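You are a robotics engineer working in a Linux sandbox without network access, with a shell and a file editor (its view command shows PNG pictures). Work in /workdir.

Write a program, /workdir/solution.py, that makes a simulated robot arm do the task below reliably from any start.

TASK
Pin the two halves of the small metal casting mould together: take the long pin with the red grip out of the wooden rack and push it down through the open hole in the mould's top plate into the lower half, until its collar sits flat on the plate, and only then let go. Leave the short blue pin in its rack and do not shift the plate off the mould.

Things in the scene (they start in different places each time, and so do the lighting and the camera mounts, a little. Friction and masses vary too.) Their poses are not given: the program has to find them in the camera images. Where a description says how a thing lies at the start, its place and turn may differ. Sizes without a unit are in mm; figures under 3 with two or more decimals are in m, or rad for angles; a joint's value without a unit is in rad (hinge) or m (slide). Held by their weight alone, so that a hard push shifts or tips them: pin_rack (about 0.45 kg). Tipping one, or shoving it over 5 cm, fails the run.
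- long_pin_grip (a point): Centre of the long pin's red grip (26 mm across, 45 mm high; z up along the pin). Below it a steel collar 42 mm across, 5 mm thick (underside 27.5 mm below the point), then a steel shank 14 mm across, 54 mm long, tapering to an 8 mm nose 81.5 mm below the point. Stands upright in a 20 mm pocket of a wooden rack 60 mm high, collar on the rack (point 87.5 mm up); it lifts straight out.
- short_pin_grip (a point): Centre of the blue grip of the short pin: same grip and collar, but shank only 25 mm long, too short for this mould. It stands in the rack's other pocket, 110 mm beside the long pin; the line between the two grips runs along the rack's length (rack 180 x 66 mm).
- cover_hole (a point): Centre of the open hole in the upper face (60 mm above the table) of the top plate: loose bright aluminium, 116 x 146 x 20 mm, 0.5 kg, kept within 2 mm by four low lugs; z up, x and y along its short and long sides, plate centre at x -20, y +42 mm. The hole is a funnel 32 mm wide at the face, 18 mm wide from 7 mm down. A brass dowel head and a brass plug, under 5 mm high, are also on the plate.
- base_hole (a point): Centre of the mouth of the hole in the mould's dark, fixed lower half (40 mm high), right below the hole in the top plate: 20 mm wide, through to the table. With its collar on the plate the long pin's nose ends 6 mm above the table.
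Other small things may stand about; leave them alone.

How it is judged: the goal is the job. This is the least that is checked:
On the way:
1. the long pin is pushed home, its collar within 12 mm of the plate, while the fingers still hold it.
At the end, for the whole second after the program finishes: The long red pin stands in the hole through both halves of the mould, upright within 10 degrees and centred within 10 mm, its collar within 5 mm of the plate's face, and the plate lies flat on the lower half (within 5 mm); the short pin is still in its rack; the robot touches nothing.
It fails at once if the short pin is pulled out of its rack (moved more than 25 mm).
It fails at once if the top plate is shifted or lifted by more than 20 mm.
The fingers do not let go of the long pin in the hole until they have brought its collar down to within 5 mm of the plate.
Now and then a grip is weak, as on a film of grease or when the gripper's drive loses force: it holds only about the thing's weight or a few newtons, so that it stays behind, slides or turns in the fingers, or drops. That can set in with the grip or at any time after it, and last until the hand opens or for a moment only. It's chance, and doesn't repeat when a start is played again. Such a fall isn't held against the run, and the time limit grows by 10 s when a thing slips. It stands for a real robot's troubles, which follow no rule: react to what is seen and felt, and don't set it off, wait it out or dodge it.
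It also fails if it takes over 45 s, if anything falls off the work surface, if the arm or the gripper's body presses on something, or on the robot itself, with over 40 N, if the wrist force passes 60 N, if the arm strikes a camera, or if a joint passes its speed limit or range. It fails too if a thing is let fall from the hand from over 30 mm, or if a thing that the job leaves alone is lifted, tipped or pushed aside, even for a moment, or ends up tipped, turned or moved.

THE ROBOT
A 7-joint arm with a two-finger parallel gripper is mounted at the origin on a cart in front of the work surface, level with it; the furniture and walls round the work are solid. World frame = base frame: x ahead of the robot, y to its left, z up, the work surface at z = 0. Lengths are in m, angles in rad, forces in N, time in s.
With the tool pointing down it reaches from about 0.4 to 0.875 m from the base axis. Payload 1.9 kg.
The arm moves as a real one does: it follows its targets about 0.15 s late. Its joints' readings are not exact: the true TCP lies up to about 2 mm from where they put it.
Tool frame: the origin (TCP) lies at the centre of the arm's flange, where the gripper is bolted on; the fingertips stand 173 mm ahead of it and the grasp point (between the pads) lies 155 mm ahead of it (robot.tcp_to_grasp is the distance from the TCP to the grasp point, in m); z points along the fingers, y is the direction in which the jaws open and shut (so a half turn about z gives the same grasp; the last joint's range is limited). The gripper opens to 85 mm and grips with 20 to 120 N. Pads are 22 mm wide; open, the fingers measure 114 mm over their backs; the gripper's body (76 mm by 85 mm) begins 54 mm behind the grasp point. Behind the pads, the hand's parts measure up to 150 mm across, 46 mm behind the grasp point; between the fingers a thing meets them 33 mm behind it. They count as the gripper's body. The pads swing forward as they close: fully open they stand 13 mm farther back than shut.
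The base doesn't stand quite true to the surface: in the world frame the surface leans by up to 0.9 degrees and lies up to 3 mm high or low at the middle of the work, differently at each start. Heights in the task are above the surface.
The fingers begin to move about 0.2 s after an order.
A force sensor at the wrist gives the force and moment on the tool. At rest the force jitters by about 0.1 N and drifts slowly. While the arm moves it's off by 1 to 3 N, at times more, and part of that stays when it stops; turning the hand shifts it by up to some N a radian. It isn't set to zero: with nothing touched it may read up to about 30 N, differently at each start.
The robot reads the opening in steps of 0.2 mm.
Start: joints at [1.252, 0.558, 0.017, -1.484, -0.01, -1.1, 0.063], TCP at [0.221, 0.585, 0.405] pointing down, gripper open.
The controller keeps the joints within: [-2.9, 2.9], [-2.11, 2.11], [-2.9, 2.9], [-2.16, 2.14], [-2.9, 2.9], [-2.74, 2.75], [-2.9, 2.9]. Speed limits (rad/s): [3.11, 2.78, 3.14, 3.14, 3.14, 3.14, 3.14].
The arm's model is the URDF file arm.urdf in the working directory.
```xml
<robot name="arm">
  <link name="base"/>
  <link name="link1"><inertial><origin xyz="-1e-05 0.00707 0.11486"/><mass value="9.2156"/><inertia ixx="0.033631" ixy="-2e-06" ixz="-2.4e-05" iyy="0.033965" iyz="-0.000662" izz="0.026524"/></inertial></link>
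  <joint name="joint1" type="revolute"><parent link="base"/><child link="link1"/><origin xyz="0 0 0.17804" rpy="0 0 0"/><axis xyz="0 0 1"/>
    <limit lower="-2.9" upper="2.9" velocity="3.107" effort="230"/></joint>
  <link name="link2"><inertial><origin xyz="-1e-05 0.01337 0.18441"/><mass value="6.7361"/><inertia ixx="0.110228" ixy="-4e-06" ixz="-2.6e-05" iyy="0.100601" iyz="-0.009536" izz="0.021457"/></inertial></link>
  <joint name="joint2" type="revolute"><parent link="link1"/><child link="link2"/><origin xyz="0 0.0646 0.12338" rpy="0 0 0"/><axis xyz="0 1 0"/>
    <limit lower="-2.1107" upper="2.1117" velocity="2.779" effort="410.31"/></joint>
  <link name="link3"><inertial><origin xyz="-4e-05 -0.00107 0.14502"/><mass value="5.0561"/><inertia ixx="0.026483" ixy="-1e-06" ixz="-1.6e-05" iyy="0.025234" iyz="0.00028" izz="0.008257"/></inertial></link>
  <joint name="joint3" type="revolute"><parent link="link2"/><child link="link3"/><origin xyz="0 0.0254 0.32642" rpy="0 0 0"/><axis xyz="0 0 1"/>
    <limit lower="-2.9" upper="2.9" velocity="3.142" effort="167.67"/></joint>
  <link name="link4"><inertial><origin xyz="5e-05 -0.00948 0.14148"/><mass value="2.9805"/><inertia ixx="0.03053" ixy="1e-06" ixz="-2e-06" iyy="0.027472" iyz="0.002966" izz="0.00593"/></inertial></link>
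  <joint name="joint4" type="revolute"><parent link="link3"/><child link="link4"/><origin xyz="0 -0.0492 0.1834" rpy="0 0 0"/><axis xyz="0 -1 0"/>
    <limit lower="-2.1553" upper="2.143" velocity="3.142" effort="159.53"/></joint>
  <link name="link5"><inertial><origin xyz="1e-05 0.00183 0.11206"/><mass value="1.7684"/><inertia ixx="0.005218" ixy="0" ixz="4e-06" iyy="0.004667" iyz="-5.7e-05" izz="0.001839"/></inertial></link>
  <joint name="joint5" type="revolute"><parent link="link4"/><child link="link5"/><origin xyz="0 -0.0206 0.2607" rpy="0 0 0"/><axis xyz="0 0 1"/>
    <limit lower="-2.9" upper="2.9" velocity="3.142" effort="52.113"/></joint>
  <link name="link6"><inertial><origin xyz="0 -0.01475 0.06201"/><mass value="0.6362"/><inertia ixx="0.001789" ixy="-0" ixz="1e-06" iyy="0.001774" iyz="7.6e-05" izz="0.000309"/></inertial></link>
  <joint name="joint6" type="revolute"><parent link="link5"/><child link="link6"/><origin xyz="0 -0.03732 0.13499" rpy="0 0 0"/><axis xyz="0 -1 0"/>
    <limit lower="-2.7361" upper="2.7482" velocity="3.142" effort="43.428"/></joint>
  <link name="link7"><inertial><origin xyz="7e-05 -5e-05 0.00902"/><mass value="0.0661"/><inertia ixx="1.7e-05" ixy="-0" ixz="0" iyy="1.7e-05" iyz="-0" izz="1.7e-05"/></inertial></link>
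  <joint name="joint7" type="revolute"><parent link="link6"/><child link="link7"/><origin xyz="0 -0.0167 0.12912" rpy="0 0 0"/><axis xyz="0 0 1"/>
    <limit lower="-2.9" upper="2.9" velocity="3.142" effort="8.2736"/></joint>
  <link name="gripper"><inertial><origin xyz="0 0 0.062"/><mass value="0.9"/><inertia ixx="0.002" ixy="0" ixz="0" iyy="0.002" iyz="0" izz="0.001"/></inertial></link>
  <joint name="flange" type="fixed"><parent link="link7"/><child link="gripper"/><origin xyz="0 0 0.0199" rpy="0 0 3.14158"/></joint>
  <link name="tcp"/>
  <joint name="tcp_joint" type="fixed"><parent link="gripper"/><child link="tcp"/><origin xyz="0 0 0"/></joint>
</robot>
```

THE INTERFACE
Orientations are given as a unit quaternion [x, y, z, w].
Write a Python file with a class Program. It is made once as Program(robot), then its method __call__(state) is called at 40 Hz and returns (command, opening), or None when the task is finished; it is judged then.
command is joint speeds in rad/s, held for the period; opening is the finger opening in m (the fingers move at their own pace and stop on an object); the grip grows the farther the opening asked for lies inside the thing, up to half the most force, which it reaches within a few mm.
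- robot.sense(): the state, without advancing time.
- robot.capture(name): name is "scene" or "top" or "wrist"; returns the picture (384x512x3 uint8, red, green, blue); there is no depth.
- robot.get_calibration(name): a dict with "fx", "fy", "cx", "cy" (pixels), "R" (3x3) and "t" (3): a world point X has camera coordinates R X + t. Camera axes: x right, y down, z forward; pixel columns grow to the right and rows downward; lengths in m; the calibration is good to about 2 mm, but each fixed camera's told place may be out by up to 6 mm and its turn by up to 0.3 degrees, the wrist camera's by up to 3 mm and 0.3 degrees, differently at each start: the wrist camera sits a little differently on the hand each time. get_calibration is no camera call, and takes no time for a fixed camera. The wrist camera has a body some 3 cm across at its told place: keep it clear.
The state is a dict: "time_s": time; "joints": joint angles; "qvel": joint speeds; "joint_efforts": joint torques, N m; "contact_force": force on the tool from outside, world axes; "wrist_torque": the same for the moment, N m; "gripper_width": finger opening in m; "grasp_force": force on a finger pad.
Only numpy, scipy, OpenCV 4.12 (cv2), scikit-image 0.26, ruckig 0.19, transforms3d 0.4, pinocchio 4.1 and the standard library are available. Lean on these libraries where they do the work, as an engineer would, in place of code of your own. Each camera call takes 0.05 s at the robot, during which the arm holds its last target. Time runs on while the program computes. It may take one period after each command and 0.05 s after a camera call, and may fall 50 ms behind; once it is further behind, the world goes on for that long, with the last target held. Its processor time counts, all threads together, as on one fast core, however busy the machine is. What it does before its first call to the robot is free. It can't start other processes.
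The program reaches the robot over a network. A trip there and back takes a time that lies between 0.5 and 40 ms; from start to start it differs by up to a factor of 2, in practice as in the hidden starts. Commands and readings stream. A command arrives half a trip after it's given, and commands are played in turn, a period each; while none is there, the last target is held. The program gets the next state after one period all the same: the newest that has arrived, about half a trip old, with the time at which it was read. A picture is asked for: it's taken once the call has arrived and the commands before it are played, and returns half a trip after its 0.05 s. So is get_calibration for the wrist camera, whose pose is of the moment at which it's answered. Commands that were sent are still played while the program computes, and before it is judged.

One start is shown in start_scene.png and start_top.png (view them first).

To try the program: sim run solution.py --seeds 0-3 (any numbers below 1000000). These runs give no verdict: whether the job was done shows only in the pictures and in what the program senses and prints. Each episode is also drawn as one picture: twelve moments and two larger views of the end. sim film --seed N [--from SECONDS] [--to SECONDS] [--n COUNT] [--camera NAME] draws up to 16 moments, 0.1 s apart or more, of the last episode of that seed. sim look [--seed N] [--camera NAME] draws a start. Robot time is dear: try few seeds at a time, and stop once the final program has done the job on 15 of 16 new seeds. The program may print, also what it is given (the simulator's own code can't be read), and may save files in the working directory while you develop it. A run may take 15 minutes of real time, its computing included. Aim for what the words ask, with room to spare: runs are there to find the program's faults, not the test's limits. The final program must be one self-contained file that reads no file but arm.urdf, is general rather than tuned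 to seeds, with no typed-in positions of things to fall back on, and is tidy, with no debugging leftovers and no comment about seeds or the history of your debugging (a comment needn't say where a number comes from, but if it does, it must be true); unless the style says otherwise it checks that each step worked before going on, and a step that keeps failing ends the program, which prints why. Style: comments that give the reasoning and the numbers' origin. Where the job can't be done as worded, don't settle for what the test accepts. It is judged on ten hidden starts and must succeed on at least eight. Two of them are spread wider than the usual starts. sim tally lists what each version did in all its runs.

View /workdir/start_scene.png

View /workdir/start_top.png

```bash
cd /workdir; ls -la; sim --help; cat arm.urdf | head -5; nproc; which python python3
```

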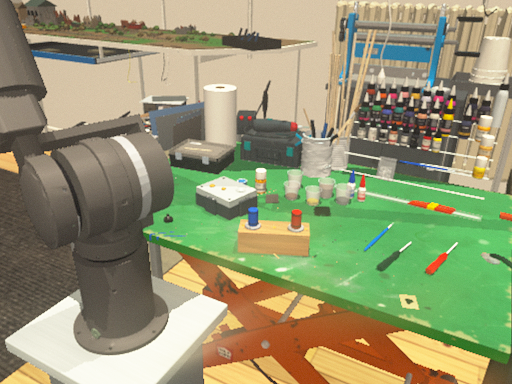

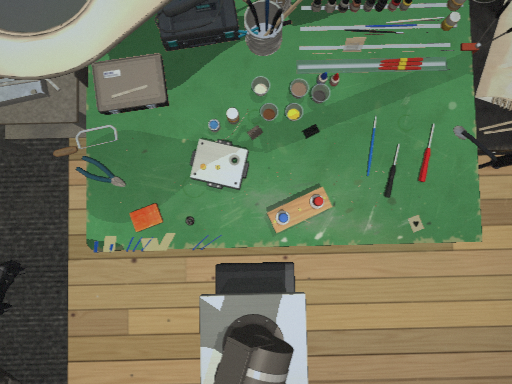

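```text
total 660
drwxr-xr-x  3 agent agent   4096 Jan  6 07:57 .
drwxr-xr-x 23 root  root    4096 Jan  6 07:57 ..
-rw-r--r--  1 agent agent   3480 Jan  1  1970 arm.urdf
drwxr-xr-x  2 agent agent   4096 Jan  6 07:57 pics
-rw-r--r--  1 agent agent 350332 Jan  1  1970 start_scene.png
-rw-r--r--  1 agent agent 306786 Jan  1  1970 start_top.png
usage: sim [-h] {run,look,film,tally} ...

positional arguments:
  {run,look,film,tally}

options:
  -h, --help            show this help message and exit
<robot name="arm">
  <link name="base"/>
  <link name="link1"><inertial><origin xyz="-1e-05 0.00707 0.11486"/><mass value="9.2156"/><inertia ixx="0.033631" ixy="-2e-06" ixz="-2.4e-05" iyy="0.033965" iyz="-0.000662" izz="0.026524"/></inertial></link>
  <joint name="joint1" type="revolute"><parent link="base"/><child link="link1"/><origin xyz="0 0 0.17804" rpy="0 0 0"/><axis xyz="0 0 1"/>
    <limit lower="-2.9" upper="2.9" velocity="3.107" effort="230"/></joint>
4
/bin/python
/bin/python3
```

```bash
cd /workdir; for c in run look film tally; do sim $c --help; done; ls pics; for s in 1 2 3 4 5 6 7 8; do sim look --seed $s --camera top; done; sim look --seed 1 --camera wrist; ls pics; python -c "import matplotlib; print(matplotlib.__version__)"
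```

```text
usage: sim run [-h] [--seeds SEEDS] [--film] program

positional arguments:
  program

options:
  -h, --help     show this help message and exit
  --seeds SEEDS
  --film
usage: sim look [-h] [--seed SEED] [--camera CAMERA]

options:
  -h, --help       show this help message and exit
  --seed SEED
  --camera CAMERA
usage: sim film [-h] [--seed SEED] [--from START] [--to STOP] [--n N]
                [--camera CAMERA]

options:
  -h, --help       show this help message and exit
  --seed SEED
  --from START
  --to STOP
  --n N
  --camera CAMERA
usage: sim tally [-h] [program]

positional arguments:
  program

options:
  -h, --help  show this help message and exit
picture: /workdir/pics/look_1.png
picture: /workdir/pics/look_2.png
picture: /workdir/pics/look_3.png
picture: /workdir/pics/look_4.png
picture: /workdir/pics/look_5.png
picture: /workdir/pics/look_6.png
picture: /workdir/pics/look_7.png
picture: /workdir/pics/look_8.png
picture: /workdir/pics/look_9.png
look_1.png
look_2.png
look_3.png
look_4.png
look_5.png
look_6.png
look_7.png
look_8.png
look_9.png
Traceback (most recent call last):
  File "<string>", line 1, in <module>
    import matplotlib; print(matplotlib.__version__)
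    ^^^^^^^^^^^^^^^^^
ModuleNotFoundError: No module named 'matplotlib'
```

```bash
cd /workdir; python -c "
import cv2,numpy as np
ims=[cv2.imread(f'pics/look_{i}.png') for i in range(1,10)]
print([i.shape for i in ims])
cv2.imwrite('m.png',np.vstack([np.hstack(ims[i*3:i*3+3]) for i in range(3)]))"
```

View /workdir/m.png

```text
[(384, 512, 3), (384, 512, 3), (384, 512, 3), (384, 512, 3), (384, 512, 3), (384, 512, 3), (384, 512, 3), (384, 512, 3), (384, 512, 3)]
```

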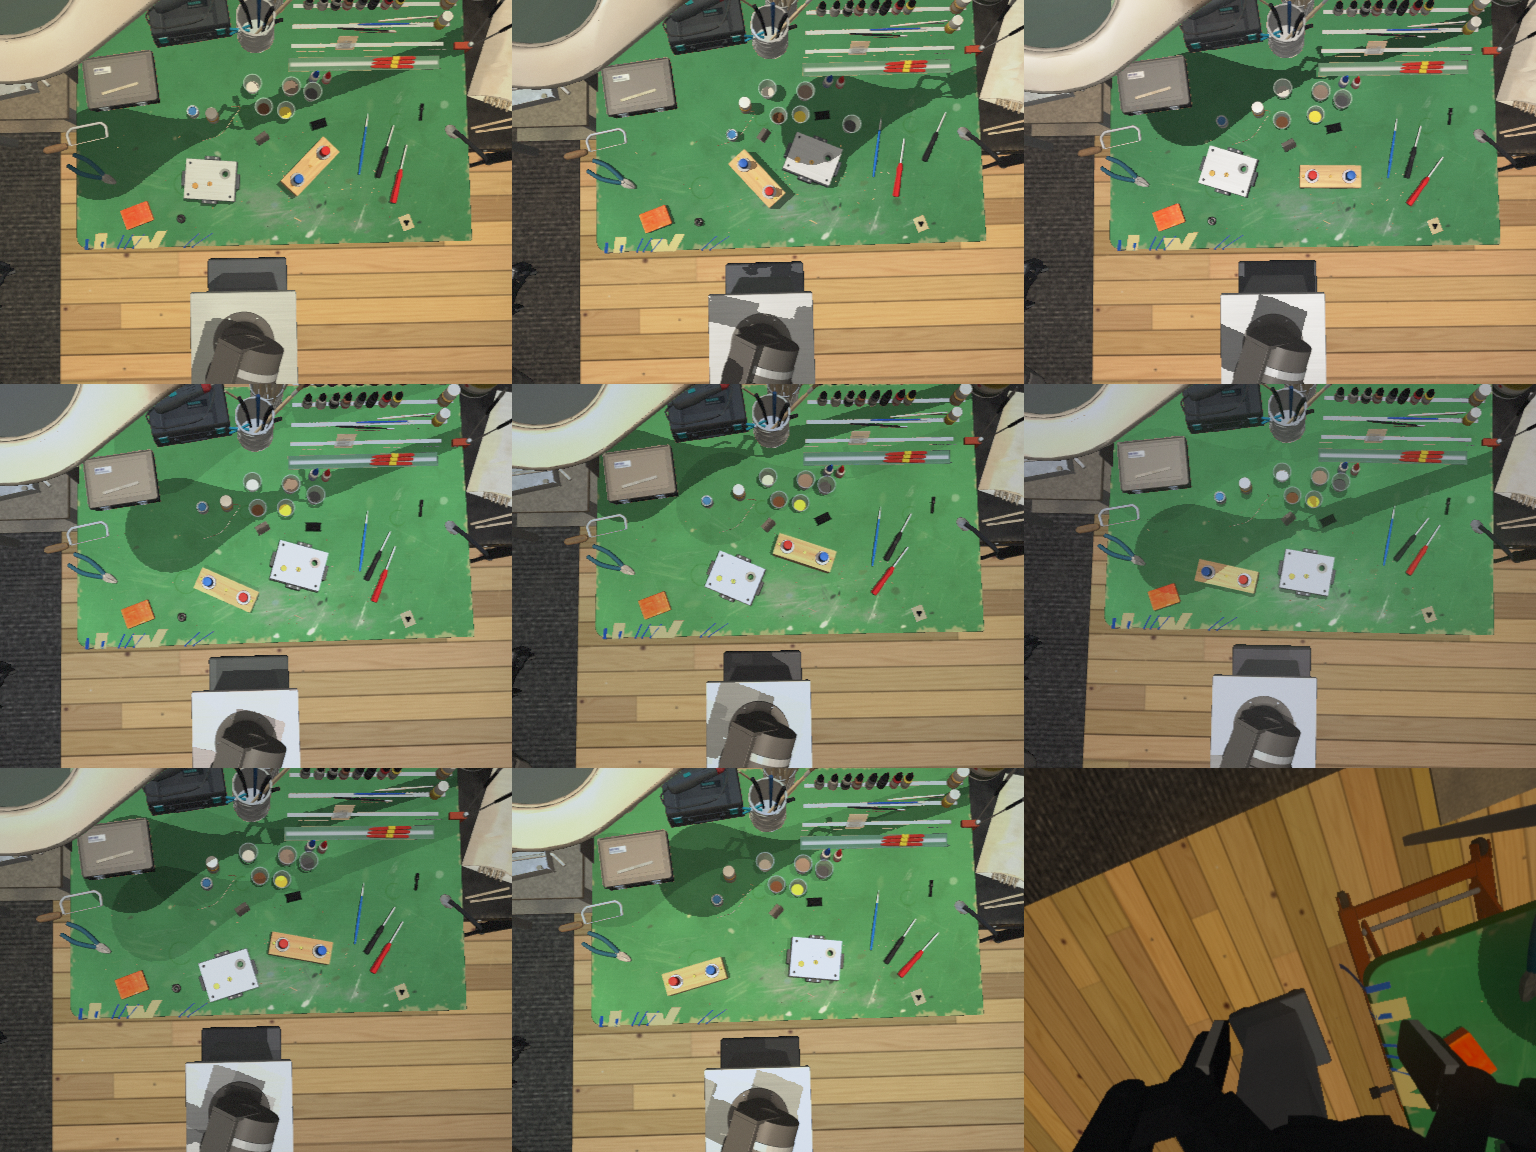

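```bash
cd /workdir; mkdir -p data; cat > probe.py <<'E'
import numpy as np, pickle, time
np.set_printoptions(precision=4,suppress=True)
class Program:
    def __init__(s,robot):
        s.r=robot
        print([a for a in dir(robot) if not a.startswith('_')], robot.tcp_to_grasp)
        print(robot.sense())
        d={}
        for n in ('top','scene','wrist'):
            d[n]=(robot.capture(n),robot.get_calibration(n)); c=d[n][1]
            print(n,c,-np.array(c['R']).T@np.array(c['t']), robot.sense()['time_s'])
        d['state']=robot.sense()
        pickle.dump(d,open('data/probe.pkl','wb'))
    def __call__(s,st): return None
E
sim run probe.py --seeds 2
```

```text
seed 2: ran (1.46 s)
  peaks (forces smoothed over 0.04 s; joint_speed as a share of its limit): {'wrist_N': 0.02, 'joint_speed': 0.0}
  printed:
    ['MotionError', 'capture', 'get_calibration', 'sense', 'tcp_to_grasp'] 0.1547
    {'time_s': 0.0, 'joints': array([ 1.2522,  0.5589,  0.0174, -1.4848, -0.0102, -1.0996,  0.0626]), 'qvel': array([ 0.0008,  0.0002,  0.0008, -0.0012,  0.0005,  0.0005,  0.0007]), 'joint_efforts': array([  0.0368, -51.0396,  -2.4925,  19.5985,  -0.7088,  -0.0246,
            -0.0038]), 'contact_force': array([ -0.3111,  -2.8407, -11.3569]), 'wrist_torque': array([ 0.1028,  0.1608, -0.0453]), 'grasp_force': 0.0, 'gripper_width': 0.085409}
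    top {'fx': 463.37213143411765, 'fy': 463.37213143411765, 'cx': 258.80390160922275, 'cy': 183.4593417105095, 'R': array([[-0.0294, -0.9995, -0.0153],
           [-0.9971,  0.0304, -0.0693],
           [ 0.0697,  0.0132, -0.9975]]), 't': array([-0.027 ,  0.4907,  1.4053])} [ 0.3905 -0.0605  1.4354] 0.05
    scene {'fx': 434.58773569090937, 'fy': 434.58773569090937, 'cx': 256.87587027340294, 'cy': 190.99802048616777, 'R': array([[ 0.4632, -0.8862, -0.0061],
           [-0.3849, -0.195 , -0.9021],
           [ 0.7983,  0.4202, -0.4315]]), 't': array([-0.2757,  0.2584,  0.8832])} [-0.4779 -0.5651  0.6125] 0.1
    wrist {'fx': 292.29399146236454, 'fy': 292.29399146236454, 'cx': 253.41601222912143, 'cy': 193.42759748439644, 'R': array([[ 0.935 , -0.3547,  0.0006],
           [-0.3367, -0.8871,  0.3158],
           [-0.1115, -0.2954, -0.9488]]), 't': array([0.0225, 0.5514, 0.5767])} [0.2289 0.6675 0.3731] 0.1583
1 run
```

```bash
cd /workdir; cat > a.py <<'E'
import pinocchio as pin, numpy as np, pickle,cv2
np.set_printoptions(precision=4,suppress=True)
m=pin.buildModelFromUrdf('arm.urdf');D=m.createData();f=m.getFrameId('tcp')
d=pickle.load(open('data/probe.pkl','rb'))
pin.framesForwardKinematics(m,D,d['state']['joints']);T=D.oMf[f];print(T)
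c=d['wrist'][1];p=-c['R'].T@c['t']
print(T.rotation.T@(p-T.translation)); print(T.rotation.T@c['R'].T)
im=d['top'][0][100:250,180:380,::-1]
cv2.imwrite('m.png',cv2.resize(im,None,fx=6,fy=6,interpolation=cv2.INTER_CUBIC))
E
python a.py
```

View /workdir/m.png

```text
  R =
    0.353946     0.935266 -0.000608105
    0.935264    -0.353947  -0.00151507
 -0.00163223 -3.24854e-05    -0.999999
  p = 0.221148 0.584519 0.403797

[ 0.0804 -0.0221  0.0306]
[[-0.0008 -0.9493 -0.3142]
 [ 1.     -0.0009  0.0003]
 [-0.0006 -0.3142  0.9493]]
```

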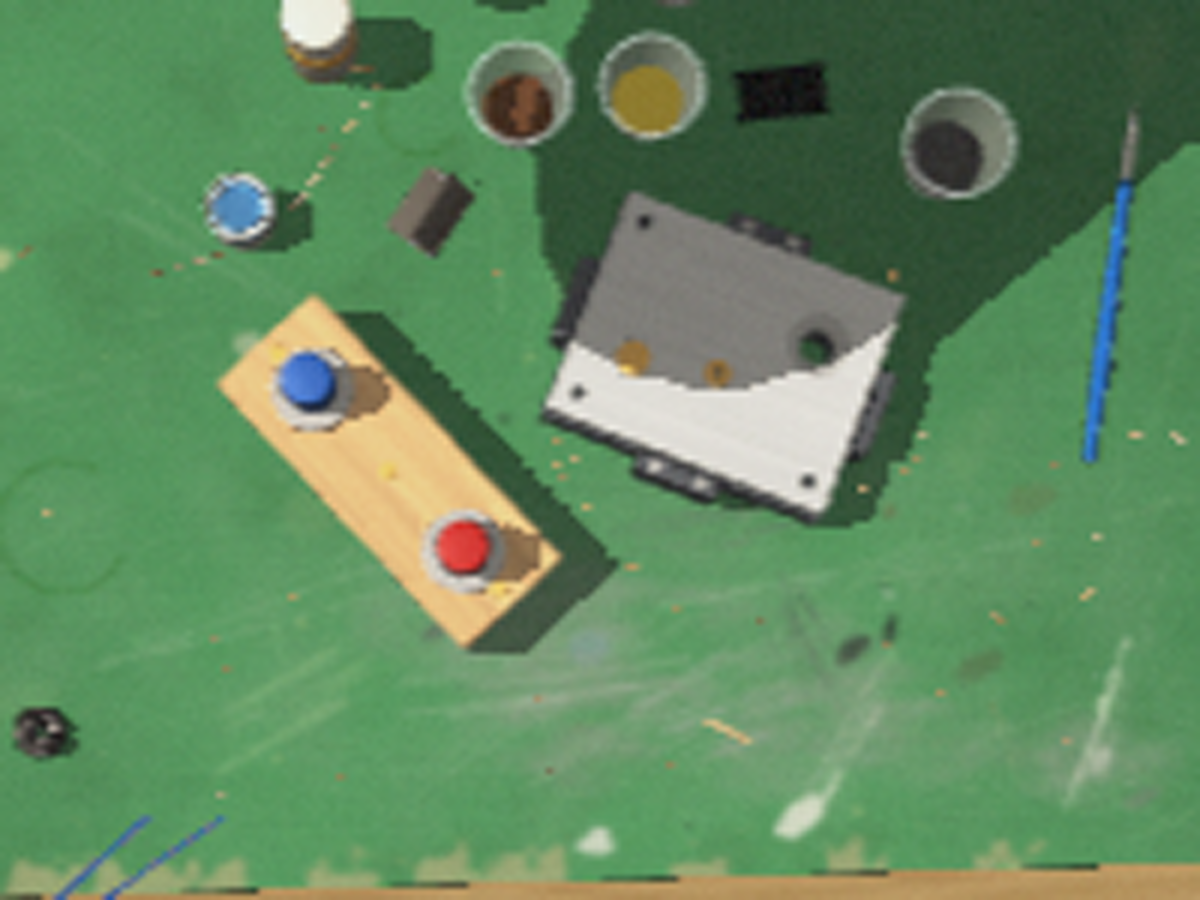

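```bash
cd /workdir; mkdir -p tops; for i in 1 2 3 4 5 6 7 8; do cp pics/look_$i.png tops/$i.png; done; for s in $(seq 9 40); do f=$(sim look --seed $s --camera top | awk '{print $2}'); mv $f tops/$s.png; done; python -c "
import cv2,numpy as np
ims=[cv2.imread(f'tops/{i}.png')[70:270,110:410] for i in range(9,39)]
cv2.imwrite('m.png',np.vstack([np.hstack(ims[i*5:i*5+5]) for i in range(6)]))"
```

View /workdir/m.png

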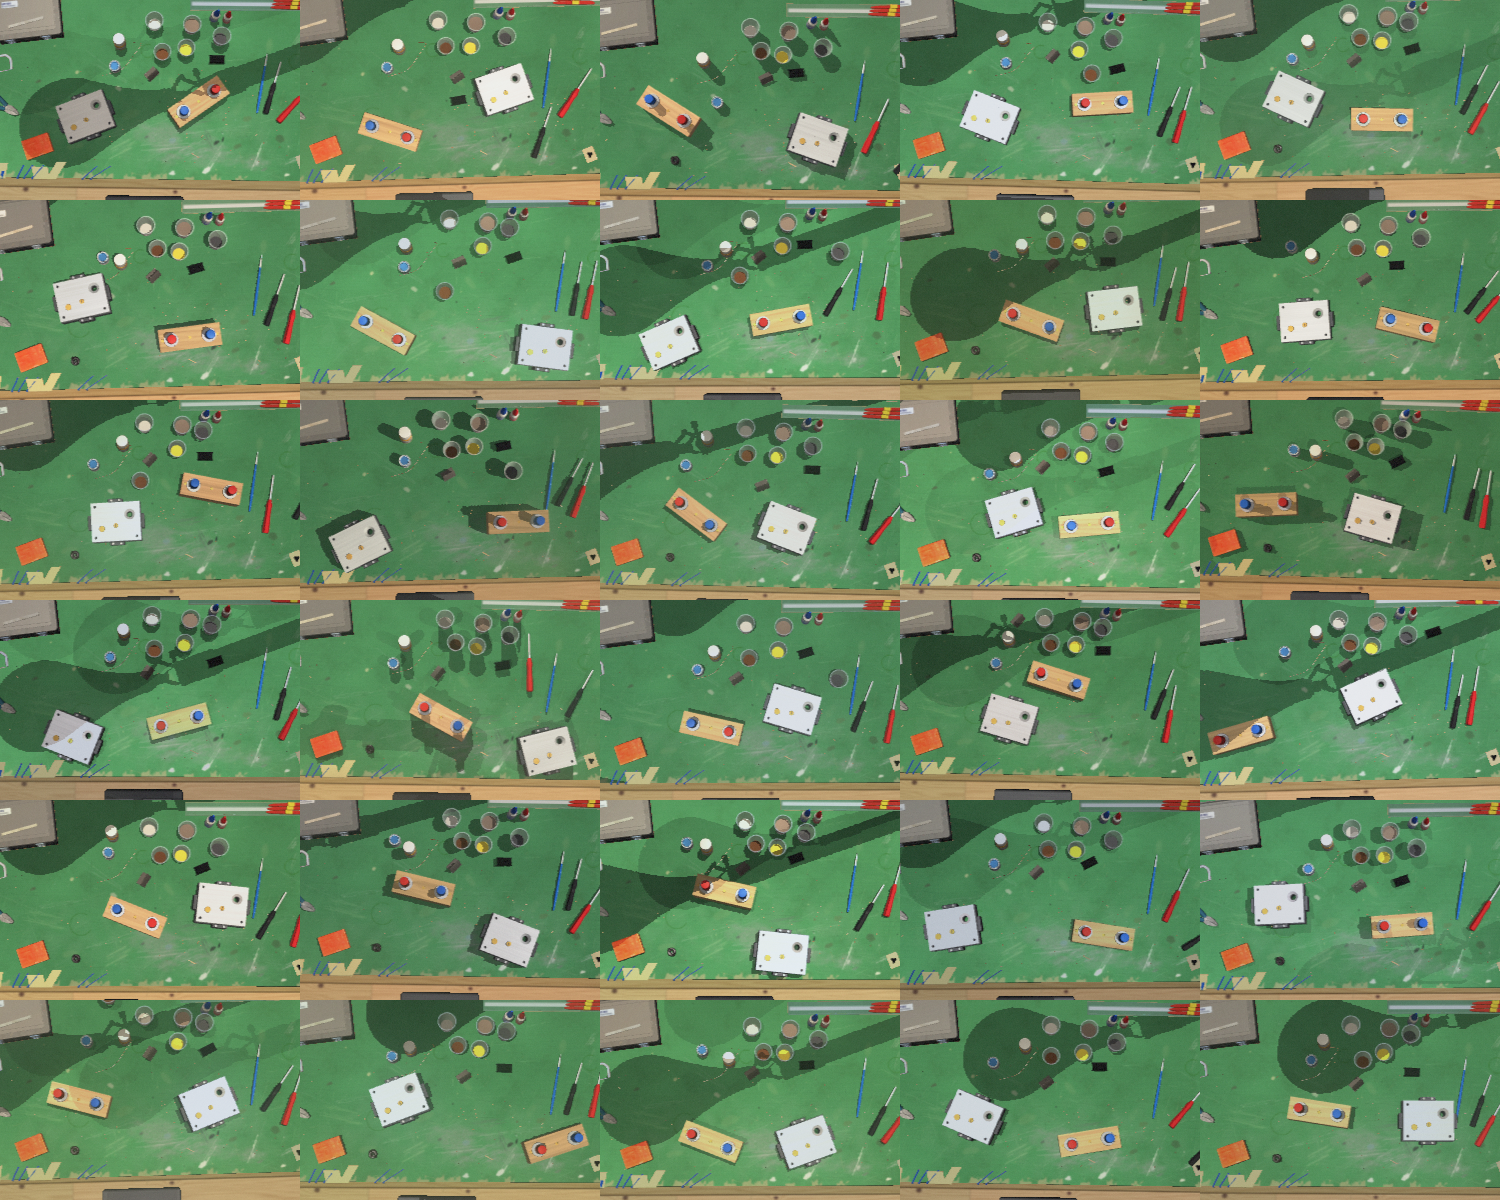

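```bash
cd /workdir; cat > vis.py <<'E'
import cv2, numpy as np
GRIP_R=0.013; GRIP_H=0.045; GRIP_Z=0.0875; PIN_SPACING=0.110
PLATE_Z=0.060; PLATE_HALF=np.array([0.058,0.073]); HOLE_IN_PLATE=np.array([0.020,-0.042])
def rot2(a):
    return np.array([[np.cos(a), -np.sin(a)], [np.sin(a), np.cos(a)]])
class View:
    def __init__(self, image, cal):
        self.image = image
        self.K = np.array([[cal["fx"], 0, cal["cx"]], [0, cal["fy"], cal["cy"]], [0, 0, 1.0]])
        self.R = np.asarray(cal["R"], float)
        self.eye = -self.R.T @ np.asarray(cal["t"], float)
    def project(self, points):
        p = (np.asarray(points) - self.eye) @ (self.K @ self.R).T
        return p[..., :2] / p[..., 2:]
    def on_plane(self, pixel, z):
        ray = self.R.T @ np.linalg.solve(self.K, [pixel[0], pixel[1], 1.0])
        return self.eye + ray * (z - self.eye[2]) / ray[2]
    def sample(self, points, image=None):
        uv = self.project(points).astype(np.float32)
        return cv2.remap(self.image if image is None else image, uv[..., 0], uv[..., 1], cv2.INTER_LINEAR)
def redness(image):
    r,g,b=np.moveaxis(image.astype(np.float32),-1,0)
    return (r-np.maximum(g,b))/(r+10)
def blueness(image):
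    r,g,b=np.moveaxis(image.astype(np.float32),-1,0)
    return (b-np.maximum(g,r))/(b+10)
def blobs(view, mask, z, lo, hi):
    n, labels, stats, centres = cv2.connectedComponentsWithStats(mask.astype(np.uint8))
    out=[]
    for i in range(1,n):
        p=view.on_plane(centres[i],z)
        area=stats[i,4]*((view.R@(p-view.eye))[2]/view.K[0,0])**2
        if lo<area<hi: out.append(p)
    return out
def find_pins(view):
    z=GRIP_Z+0.015; disc=np.pi*GRIP_R**2
    reds=blobs(view,redness(view.image)>0.45,z,0.4*disc,3*disc)
    blues=blobs(view,blueness(view.image)>0.2,z,0.3*disc,3*disc)
    found=[]
    for r in reds:
        for b in blues:
            gap=np.linalg.norm(b-r)
            if abs(gap-PIN_SPACING)>0.015: continue
            u=(b-r)/gap; v=np.array([-u[1],u[0],0])
            s,t=np.meshgrid(np.linspace(-.025,.025,9),np.linspace(-.022,.022,9))
            pts=(r+b)/2+s[...,None]*u+t[...,None]*v; pts[...,2]=0.06
            c=view.sample(pts).astype(float)
            wood=np.mean((c[...,0]>0.9*c[...,1])&(c[...,0]>1.2*c[...,2]))
            found.append((wood-10*abs(gap-PIN_SPACING),r,b))
    found.sort(key=lambda f:-f[0])
    return found
def find_plate(view):
    step=0.004
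    xs,ys=np.arange(0.25,0.95,step),np.arange(-0.6,0.6,step)
    grid=np.stack([*np.meshgrid(xs,ys),np.full((len(ys),len(xs)),PLATE_Z)],-1)
    c=view.sample(grid).astype(np.float32)
    hi,lo=c.max(-1),c.min(-1)
    grey=((hi-lo<0.22*hi)&(hi>65)).astype(np.float32)
    k=np.arange(-28,29)*step
    kxy=np.stack(np.meshgrid(k,k),-1)
    best=(-1,)
    for yaw in np.radians(np.arange(-90,90,5)):
        out=(np.abs(kxy@rot2(yaw))-PLATE_HALF).max(-1)
        inner,ring=out<0,(out>0.002)&(out<0.016)
        score=cv2.filter2D(grey,-1,(inner/inner.sum()-ring/ring.sum()).astype(np.float32))
        _,top,_,(i,j)=cv2.minMaxLoc(score)
        if top>best[0]: best=(top,np.array([xs[i],ys[j]]),yaw)
    score,centre,yaw=best
    k=np.linspace(-.012,.012,13); patch=np.stack(np.meshgrid(k,k),-1)
    def brass(a):
        p=centre+rot2(a)@HOLE_IN_PLATE+patch
        c=view.sample(np.dstack([p,np.full(p.shape[:2],PLATE_Z)])).astype(float)
        return np.mean((c[...,0]-c[...,2])/(c.max(-1)+10))
    b=brass(yaw),brass(yaw+np.pi)
    if b[0]>b[1]: yaw+=np.pi
    return score,np.r_[centre+rot2(yaw)@HOLE_IN_PLATE,PLATE_Z],yaw,b
E
cat > t1.py <<'E'
from vis import *
import pickle,time
np.set_printoptions(precision=3,suppress=True)
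cal=pickle.load(open('data/probe.pkl','rb'))['top'][1]
for i in range(1,41):
    v=View(cv2.imread(f'tops/{i}.png')[...,::-1].copy(),cal)
    t=time.time();f=find_pins(v);p=find_plate(v)
    print(i,[round(x[0],2) for x in f],f[0][1] if f else None,round(np.hypot(*f[0][1][:2]),3),'|',round(p[0],2),p[1],round(np.hypot(*p[1][:2]),3),round(np.degrees(p[2])),np.array(p[3]),round(time.time()-t,2))
E
python t1.py
```

```text
1 [np.float64(0.99), np.float64(0.2), np.float64(0.18)] [ 0.573 -0.236  0.103] 0.619 | 0.68 [0.46 0.06 0.06] 0.464 -90 [0.103 0.106] 0.45
2 [np.float64(1.0), np.float64(-0.03), np.float64(-0.11)] [ 0.464 -0.037  0.103] 0.465 | 0.77 [ 0.558 -0.215  0.06 ] 0.598 -25 [0.028 0.222] 0.48
3 [np.float64(0.99), np.float64(0.1)] [ 0.506 -0.129  0.103] 0.522 | 0.78 [ 0.981 -0.034  0.06 ] 0.982 105 [0.038 0.009] 0.54
4 [np.float64(0.97), np.float64(-0.0), np.float64(-0.1)] [0.4   0.005 0.103] 0.4 | 0.68 [ 0.498 -0.206  0.06 ] 0.539 -15 [0.038 0.132] 0.46
5 [np.float64(0.99), np.float64(0.01), np.float64(-0.02)] [ 0.548 -0.092  0.103] 0.556 | 0.75 [0.458 0.017 0.06 ] 0.459 -25 [0.027 0.095] 0.47
6 [np.float64(0.99), np.float64(0.59), np.float64(-0.02), np.float64(-0.11), np.float64(-0.12)] [0.453 0.073 0.103] 0.459 | 0.77 [ 0.984 -0.041  0.06 ] 0.985 100 [ 0.011 -0.013] 0.43
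7 [np.float64(1.0), np.float64(-0.05)] [ 0.505 -0.113  0.103] 0.518 | 0.68 [ 0.971 -0.003  0.06 ] 0.971 110 [ 0.023 -0.224] 0.43
8 [np.float64(0.99), np.float64(0.09)] [0.407 0.24  0.103] 0.473 | 0.72 [ 0.478 -0.216  0.06 ] 0.525 -5 [0.066 0.12 ] 0.45
9 [np.float64(0.99), np.float64(0.02), np.float64(-0.13)] [ 0.549 -0.236  0.103] 0.598 | 0.84 [0.519 0.115 0.06 ] 0.532 20 [0.049 0.243] 0.69
10 [np.float64(1.0), np.float64(0.09)] [0.42  0.082 0.103] 0.428 | 0.73 [ 0.986 -0.008  0.06 ] 0.986 95 [0.076 0.032] 0.56
11 [np.float64(0.99), np.float64(0.15), np.float64(-0.01), np.float64(-0.09)] [0.473 0.152 0.103] 0.497 | 0.66 [0.746 0.272 0.06 ] 0.794 -85 [0.126 0.128] 0.5
12 [np.float64(0.99), np.float64(0.07)] [ 0.512 -0.147  0.103] 0.533 | 0.75 [0.482 0.089 0.06 ] 0.491 -25 [-0.011  0.128] 0.42
13 [np.float64(0.98), np.float64(-0.01), np.float64(-0.08)] [ 0.469 -0.083  0.103] 0.476 | 0.69 [ 0.971 -0.035  0.06 ] 0.971 110 [ 0.027 -0.164] 0.41
14 [np.float64(0.98), np.float64(0.09)] [ 0.409 -0.105  0.103] 0.422 | 0.68 [0.5   0.112 0.06 ] 0.512 -90 [0.029 0.034] 0.46
15 [np.float64(0.98), np.float64(-0.01)] [0.416 0.109 0.103] 0.43 | 0.76 [ 0.984 -0.041  0.06 ] 0.985 100 [0.043 0.018] 0.49
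16 [np.float64(0.99), np.float64(-0.02), np.float64(-0.07), np.float64(-0.1)] [ 0.458 -0.082  0.103] 0.465 | 0.72 [0.443 0.163 0.06 ] 0.472 20 [0.024 0.156] 0.54
17 [np.float64(0.97), np.float64(0.04)] [0.488 0.063 0.103] 0.493 | 0.68 [ 0.536 -0.24   0.06 ] 0.587 90 [0.048 0.024] 0.56
18 [np.float64(0.99), np.float64(0.04), np.float64(-0.09)] [ 0.436 -0.267  0.103] 0.511 | 0.74 [0.49 0.05 0.06] 0.493 0 [0.041 0.226] 0.51
19 [np.float64(0.99), np.float64(-0.0), np.float64(-0.11)] [ 0.544 -0.283  0.103] 0.613 | 0.72 [0.486 0.014 0.06 ] 0.486 0 [0.017 0.159] 0.5
20 [np.float64(0.99), np.float64(0.08), np.float64(-0.04), np.float64(-0.06)] [ 0.456 -0.194  0.103] 0.495 | 0.75 [ 0.986 -0.016  0.06 ] 0.986 95 [0.066 0.022] 0.52
21 [np.float64(0.99), np.float64(0.15), np.float64(0.04), np.float64(-0.08), np.float64(-0.14)] [0.525 0.159 0.103] 0.549 | 0.66 [0.748 0.284 0.06 ] 0.8 -90 [0.104 0.104] 0.5
22 [np.float64(0.99), np.float64(0.05)] [ 0.455 -0.215  0.103] 0.503 | 0.75 [0.524 0.029 0.06 ] 0.525 15 [0.021 0.146] 0.54
23 [np.float64(1.0), np.float64(0.08), np.float64(-0.03), np.float64(-0.11)] [0.523 0.147 0.103] 0.543 | 0.75 [ 0.986 -0.032  0.06 ] 0.987 95 [0.105 0.053] 0.49
24 [np.float64(0.98), np.float64(-0.06)] [ 0.449 -0.075  0.103] 0.455 | 0.73 [0.426 0.141 0.06 ] 0.449 -25 [-0.022  0.186] 0.52
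25 [np.float64(1.0), np.float64(-0.02), np.float64(-0.06)] [0.506 0.028 0.103] 0.507 | 0.74 [ 0.984 -0.029  0.06 ] 0.984 100 [0.065 0.03 ] 0.52
26 [np.float64(1.0), np.float64(0.04)] [0.434 0.018 0.103] 0.434 | 0.7 [ 0.498 -0.218  0.06 ] 0.544 -20 [-0.023  0.134] 0.52
27 [np.float64(0.99), np.float64(0.01), np.float64(-0.04)] [ 0.605 -0.022  0.103] 0.605 | 0.78 [ 0.981 -0.026  0.06 ] 0.982 105 [0.047 0.027] 0.54
28 [np.float64(0.97), np.float64(0.17), np.float64(0.04)] [0.419 0.335 0.103] 0.536 | 0.76 [ 0.986 -0.008  0.06 ] 0.986 95 [-0.008 -0.029] 0.49
29 [np.float64(1.0), np.float64(0.13), np.float64(-0.05)] [ 0.457 -0.05   0.103] 0.46 | 0.7 [ 0.518 -0.305  0.06 ] 0.601 -10 [0.067 0.226] 0.45
30 [np.float64(0.99), np.float64(0.1), np.float64(-0.02)] [0.583 0.085 0.103] 0.589 | 0.78 [ 0.984 -0.049  0.06 ] 0.985 100 [ 0.014 -0.001] 0.5
31 [np.float64(1.0), np.float64(0.03), np.float64(-0.06), np.float64(-0.09)] [0.571 0.081 0.103] 0.577 | 0.68 [0.77  0.284 0.06 ] 0.821 -85 [0.14 0.14] 0.42
32 [np.float64(0.99), np.float64(0.01), np.float64(-0.1)] [ 0.429 -0.148  0.103] 0.454 | 0.69 [0.478 0.208 0.06 ] 0.521 5 [-0.035  0.128] 0.48
33 [np.float64(1.0), np.float64(-0.02), np.float64(-0.07)] [ 0.446 -0.143  0.103] 0.468 | 0.7 [0.542 0.122 0.06 ] 0.556 0 [-0.047  0.153] 0.53
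34 [np.float64(0.97), np.float64(-0.03)] [0.552 0.22  0.103] 0.594 | 0.71 [ 0.988 -0.044  0.06 ] 0.989 70 [0.001 0.078] 0.4
35 [np.float64(0.99), np.float64(0.2), np.float64(-0.04), np.float64(-0.08)] [ 0.373 -0.305  0.103] 0.482 | 0.67 [0.512 0.048 0.06 ] 0.515 -65 [-0.035 -0.032] 0.56
36 [np.float64(0.99), np.float64(-0.04)] [0.431 0.125 0.103] 0.449 | 0.7 [0.742 0.264 0.06 ] 0.788 -85 [0.171 0.172] 0.55
37 [np.float64(0.99), np.float64(0.0), np.float64(-0.05)] [ 0.394 -0.106  0.103] 0.408 | 0.74 [0.486 0.137 0.06 ] 0.505 -25 [0.003 0.147] 0.51
38 [np.float64(0.97), np.float64(-0.06)] [0.506 0.103 0.103] 0.516 | 0.69 [ 0.5  -0.28  0.06] 0.573 90 [-0.037 -0.056] 0.47
39 [np.float64(1.0), np.float64(0.15), np.float64(-0.01), np.float64(-0.11)] [ 0.52  -0.259  0.103] 0.58 | 0.78 [ 0.986 -0.048  0.06 ] 0.987 95 [0.062 0.016] 0.57
40 [np.float64(0.97), np.float64(-0.02), np.float64(-0.02)] [ 0.395 -0.309  0.103] 0.502 | 0.69 [0.372 0.052 0.06 ] 0.376 -90 [-0.046 -0.041] 0.53
```

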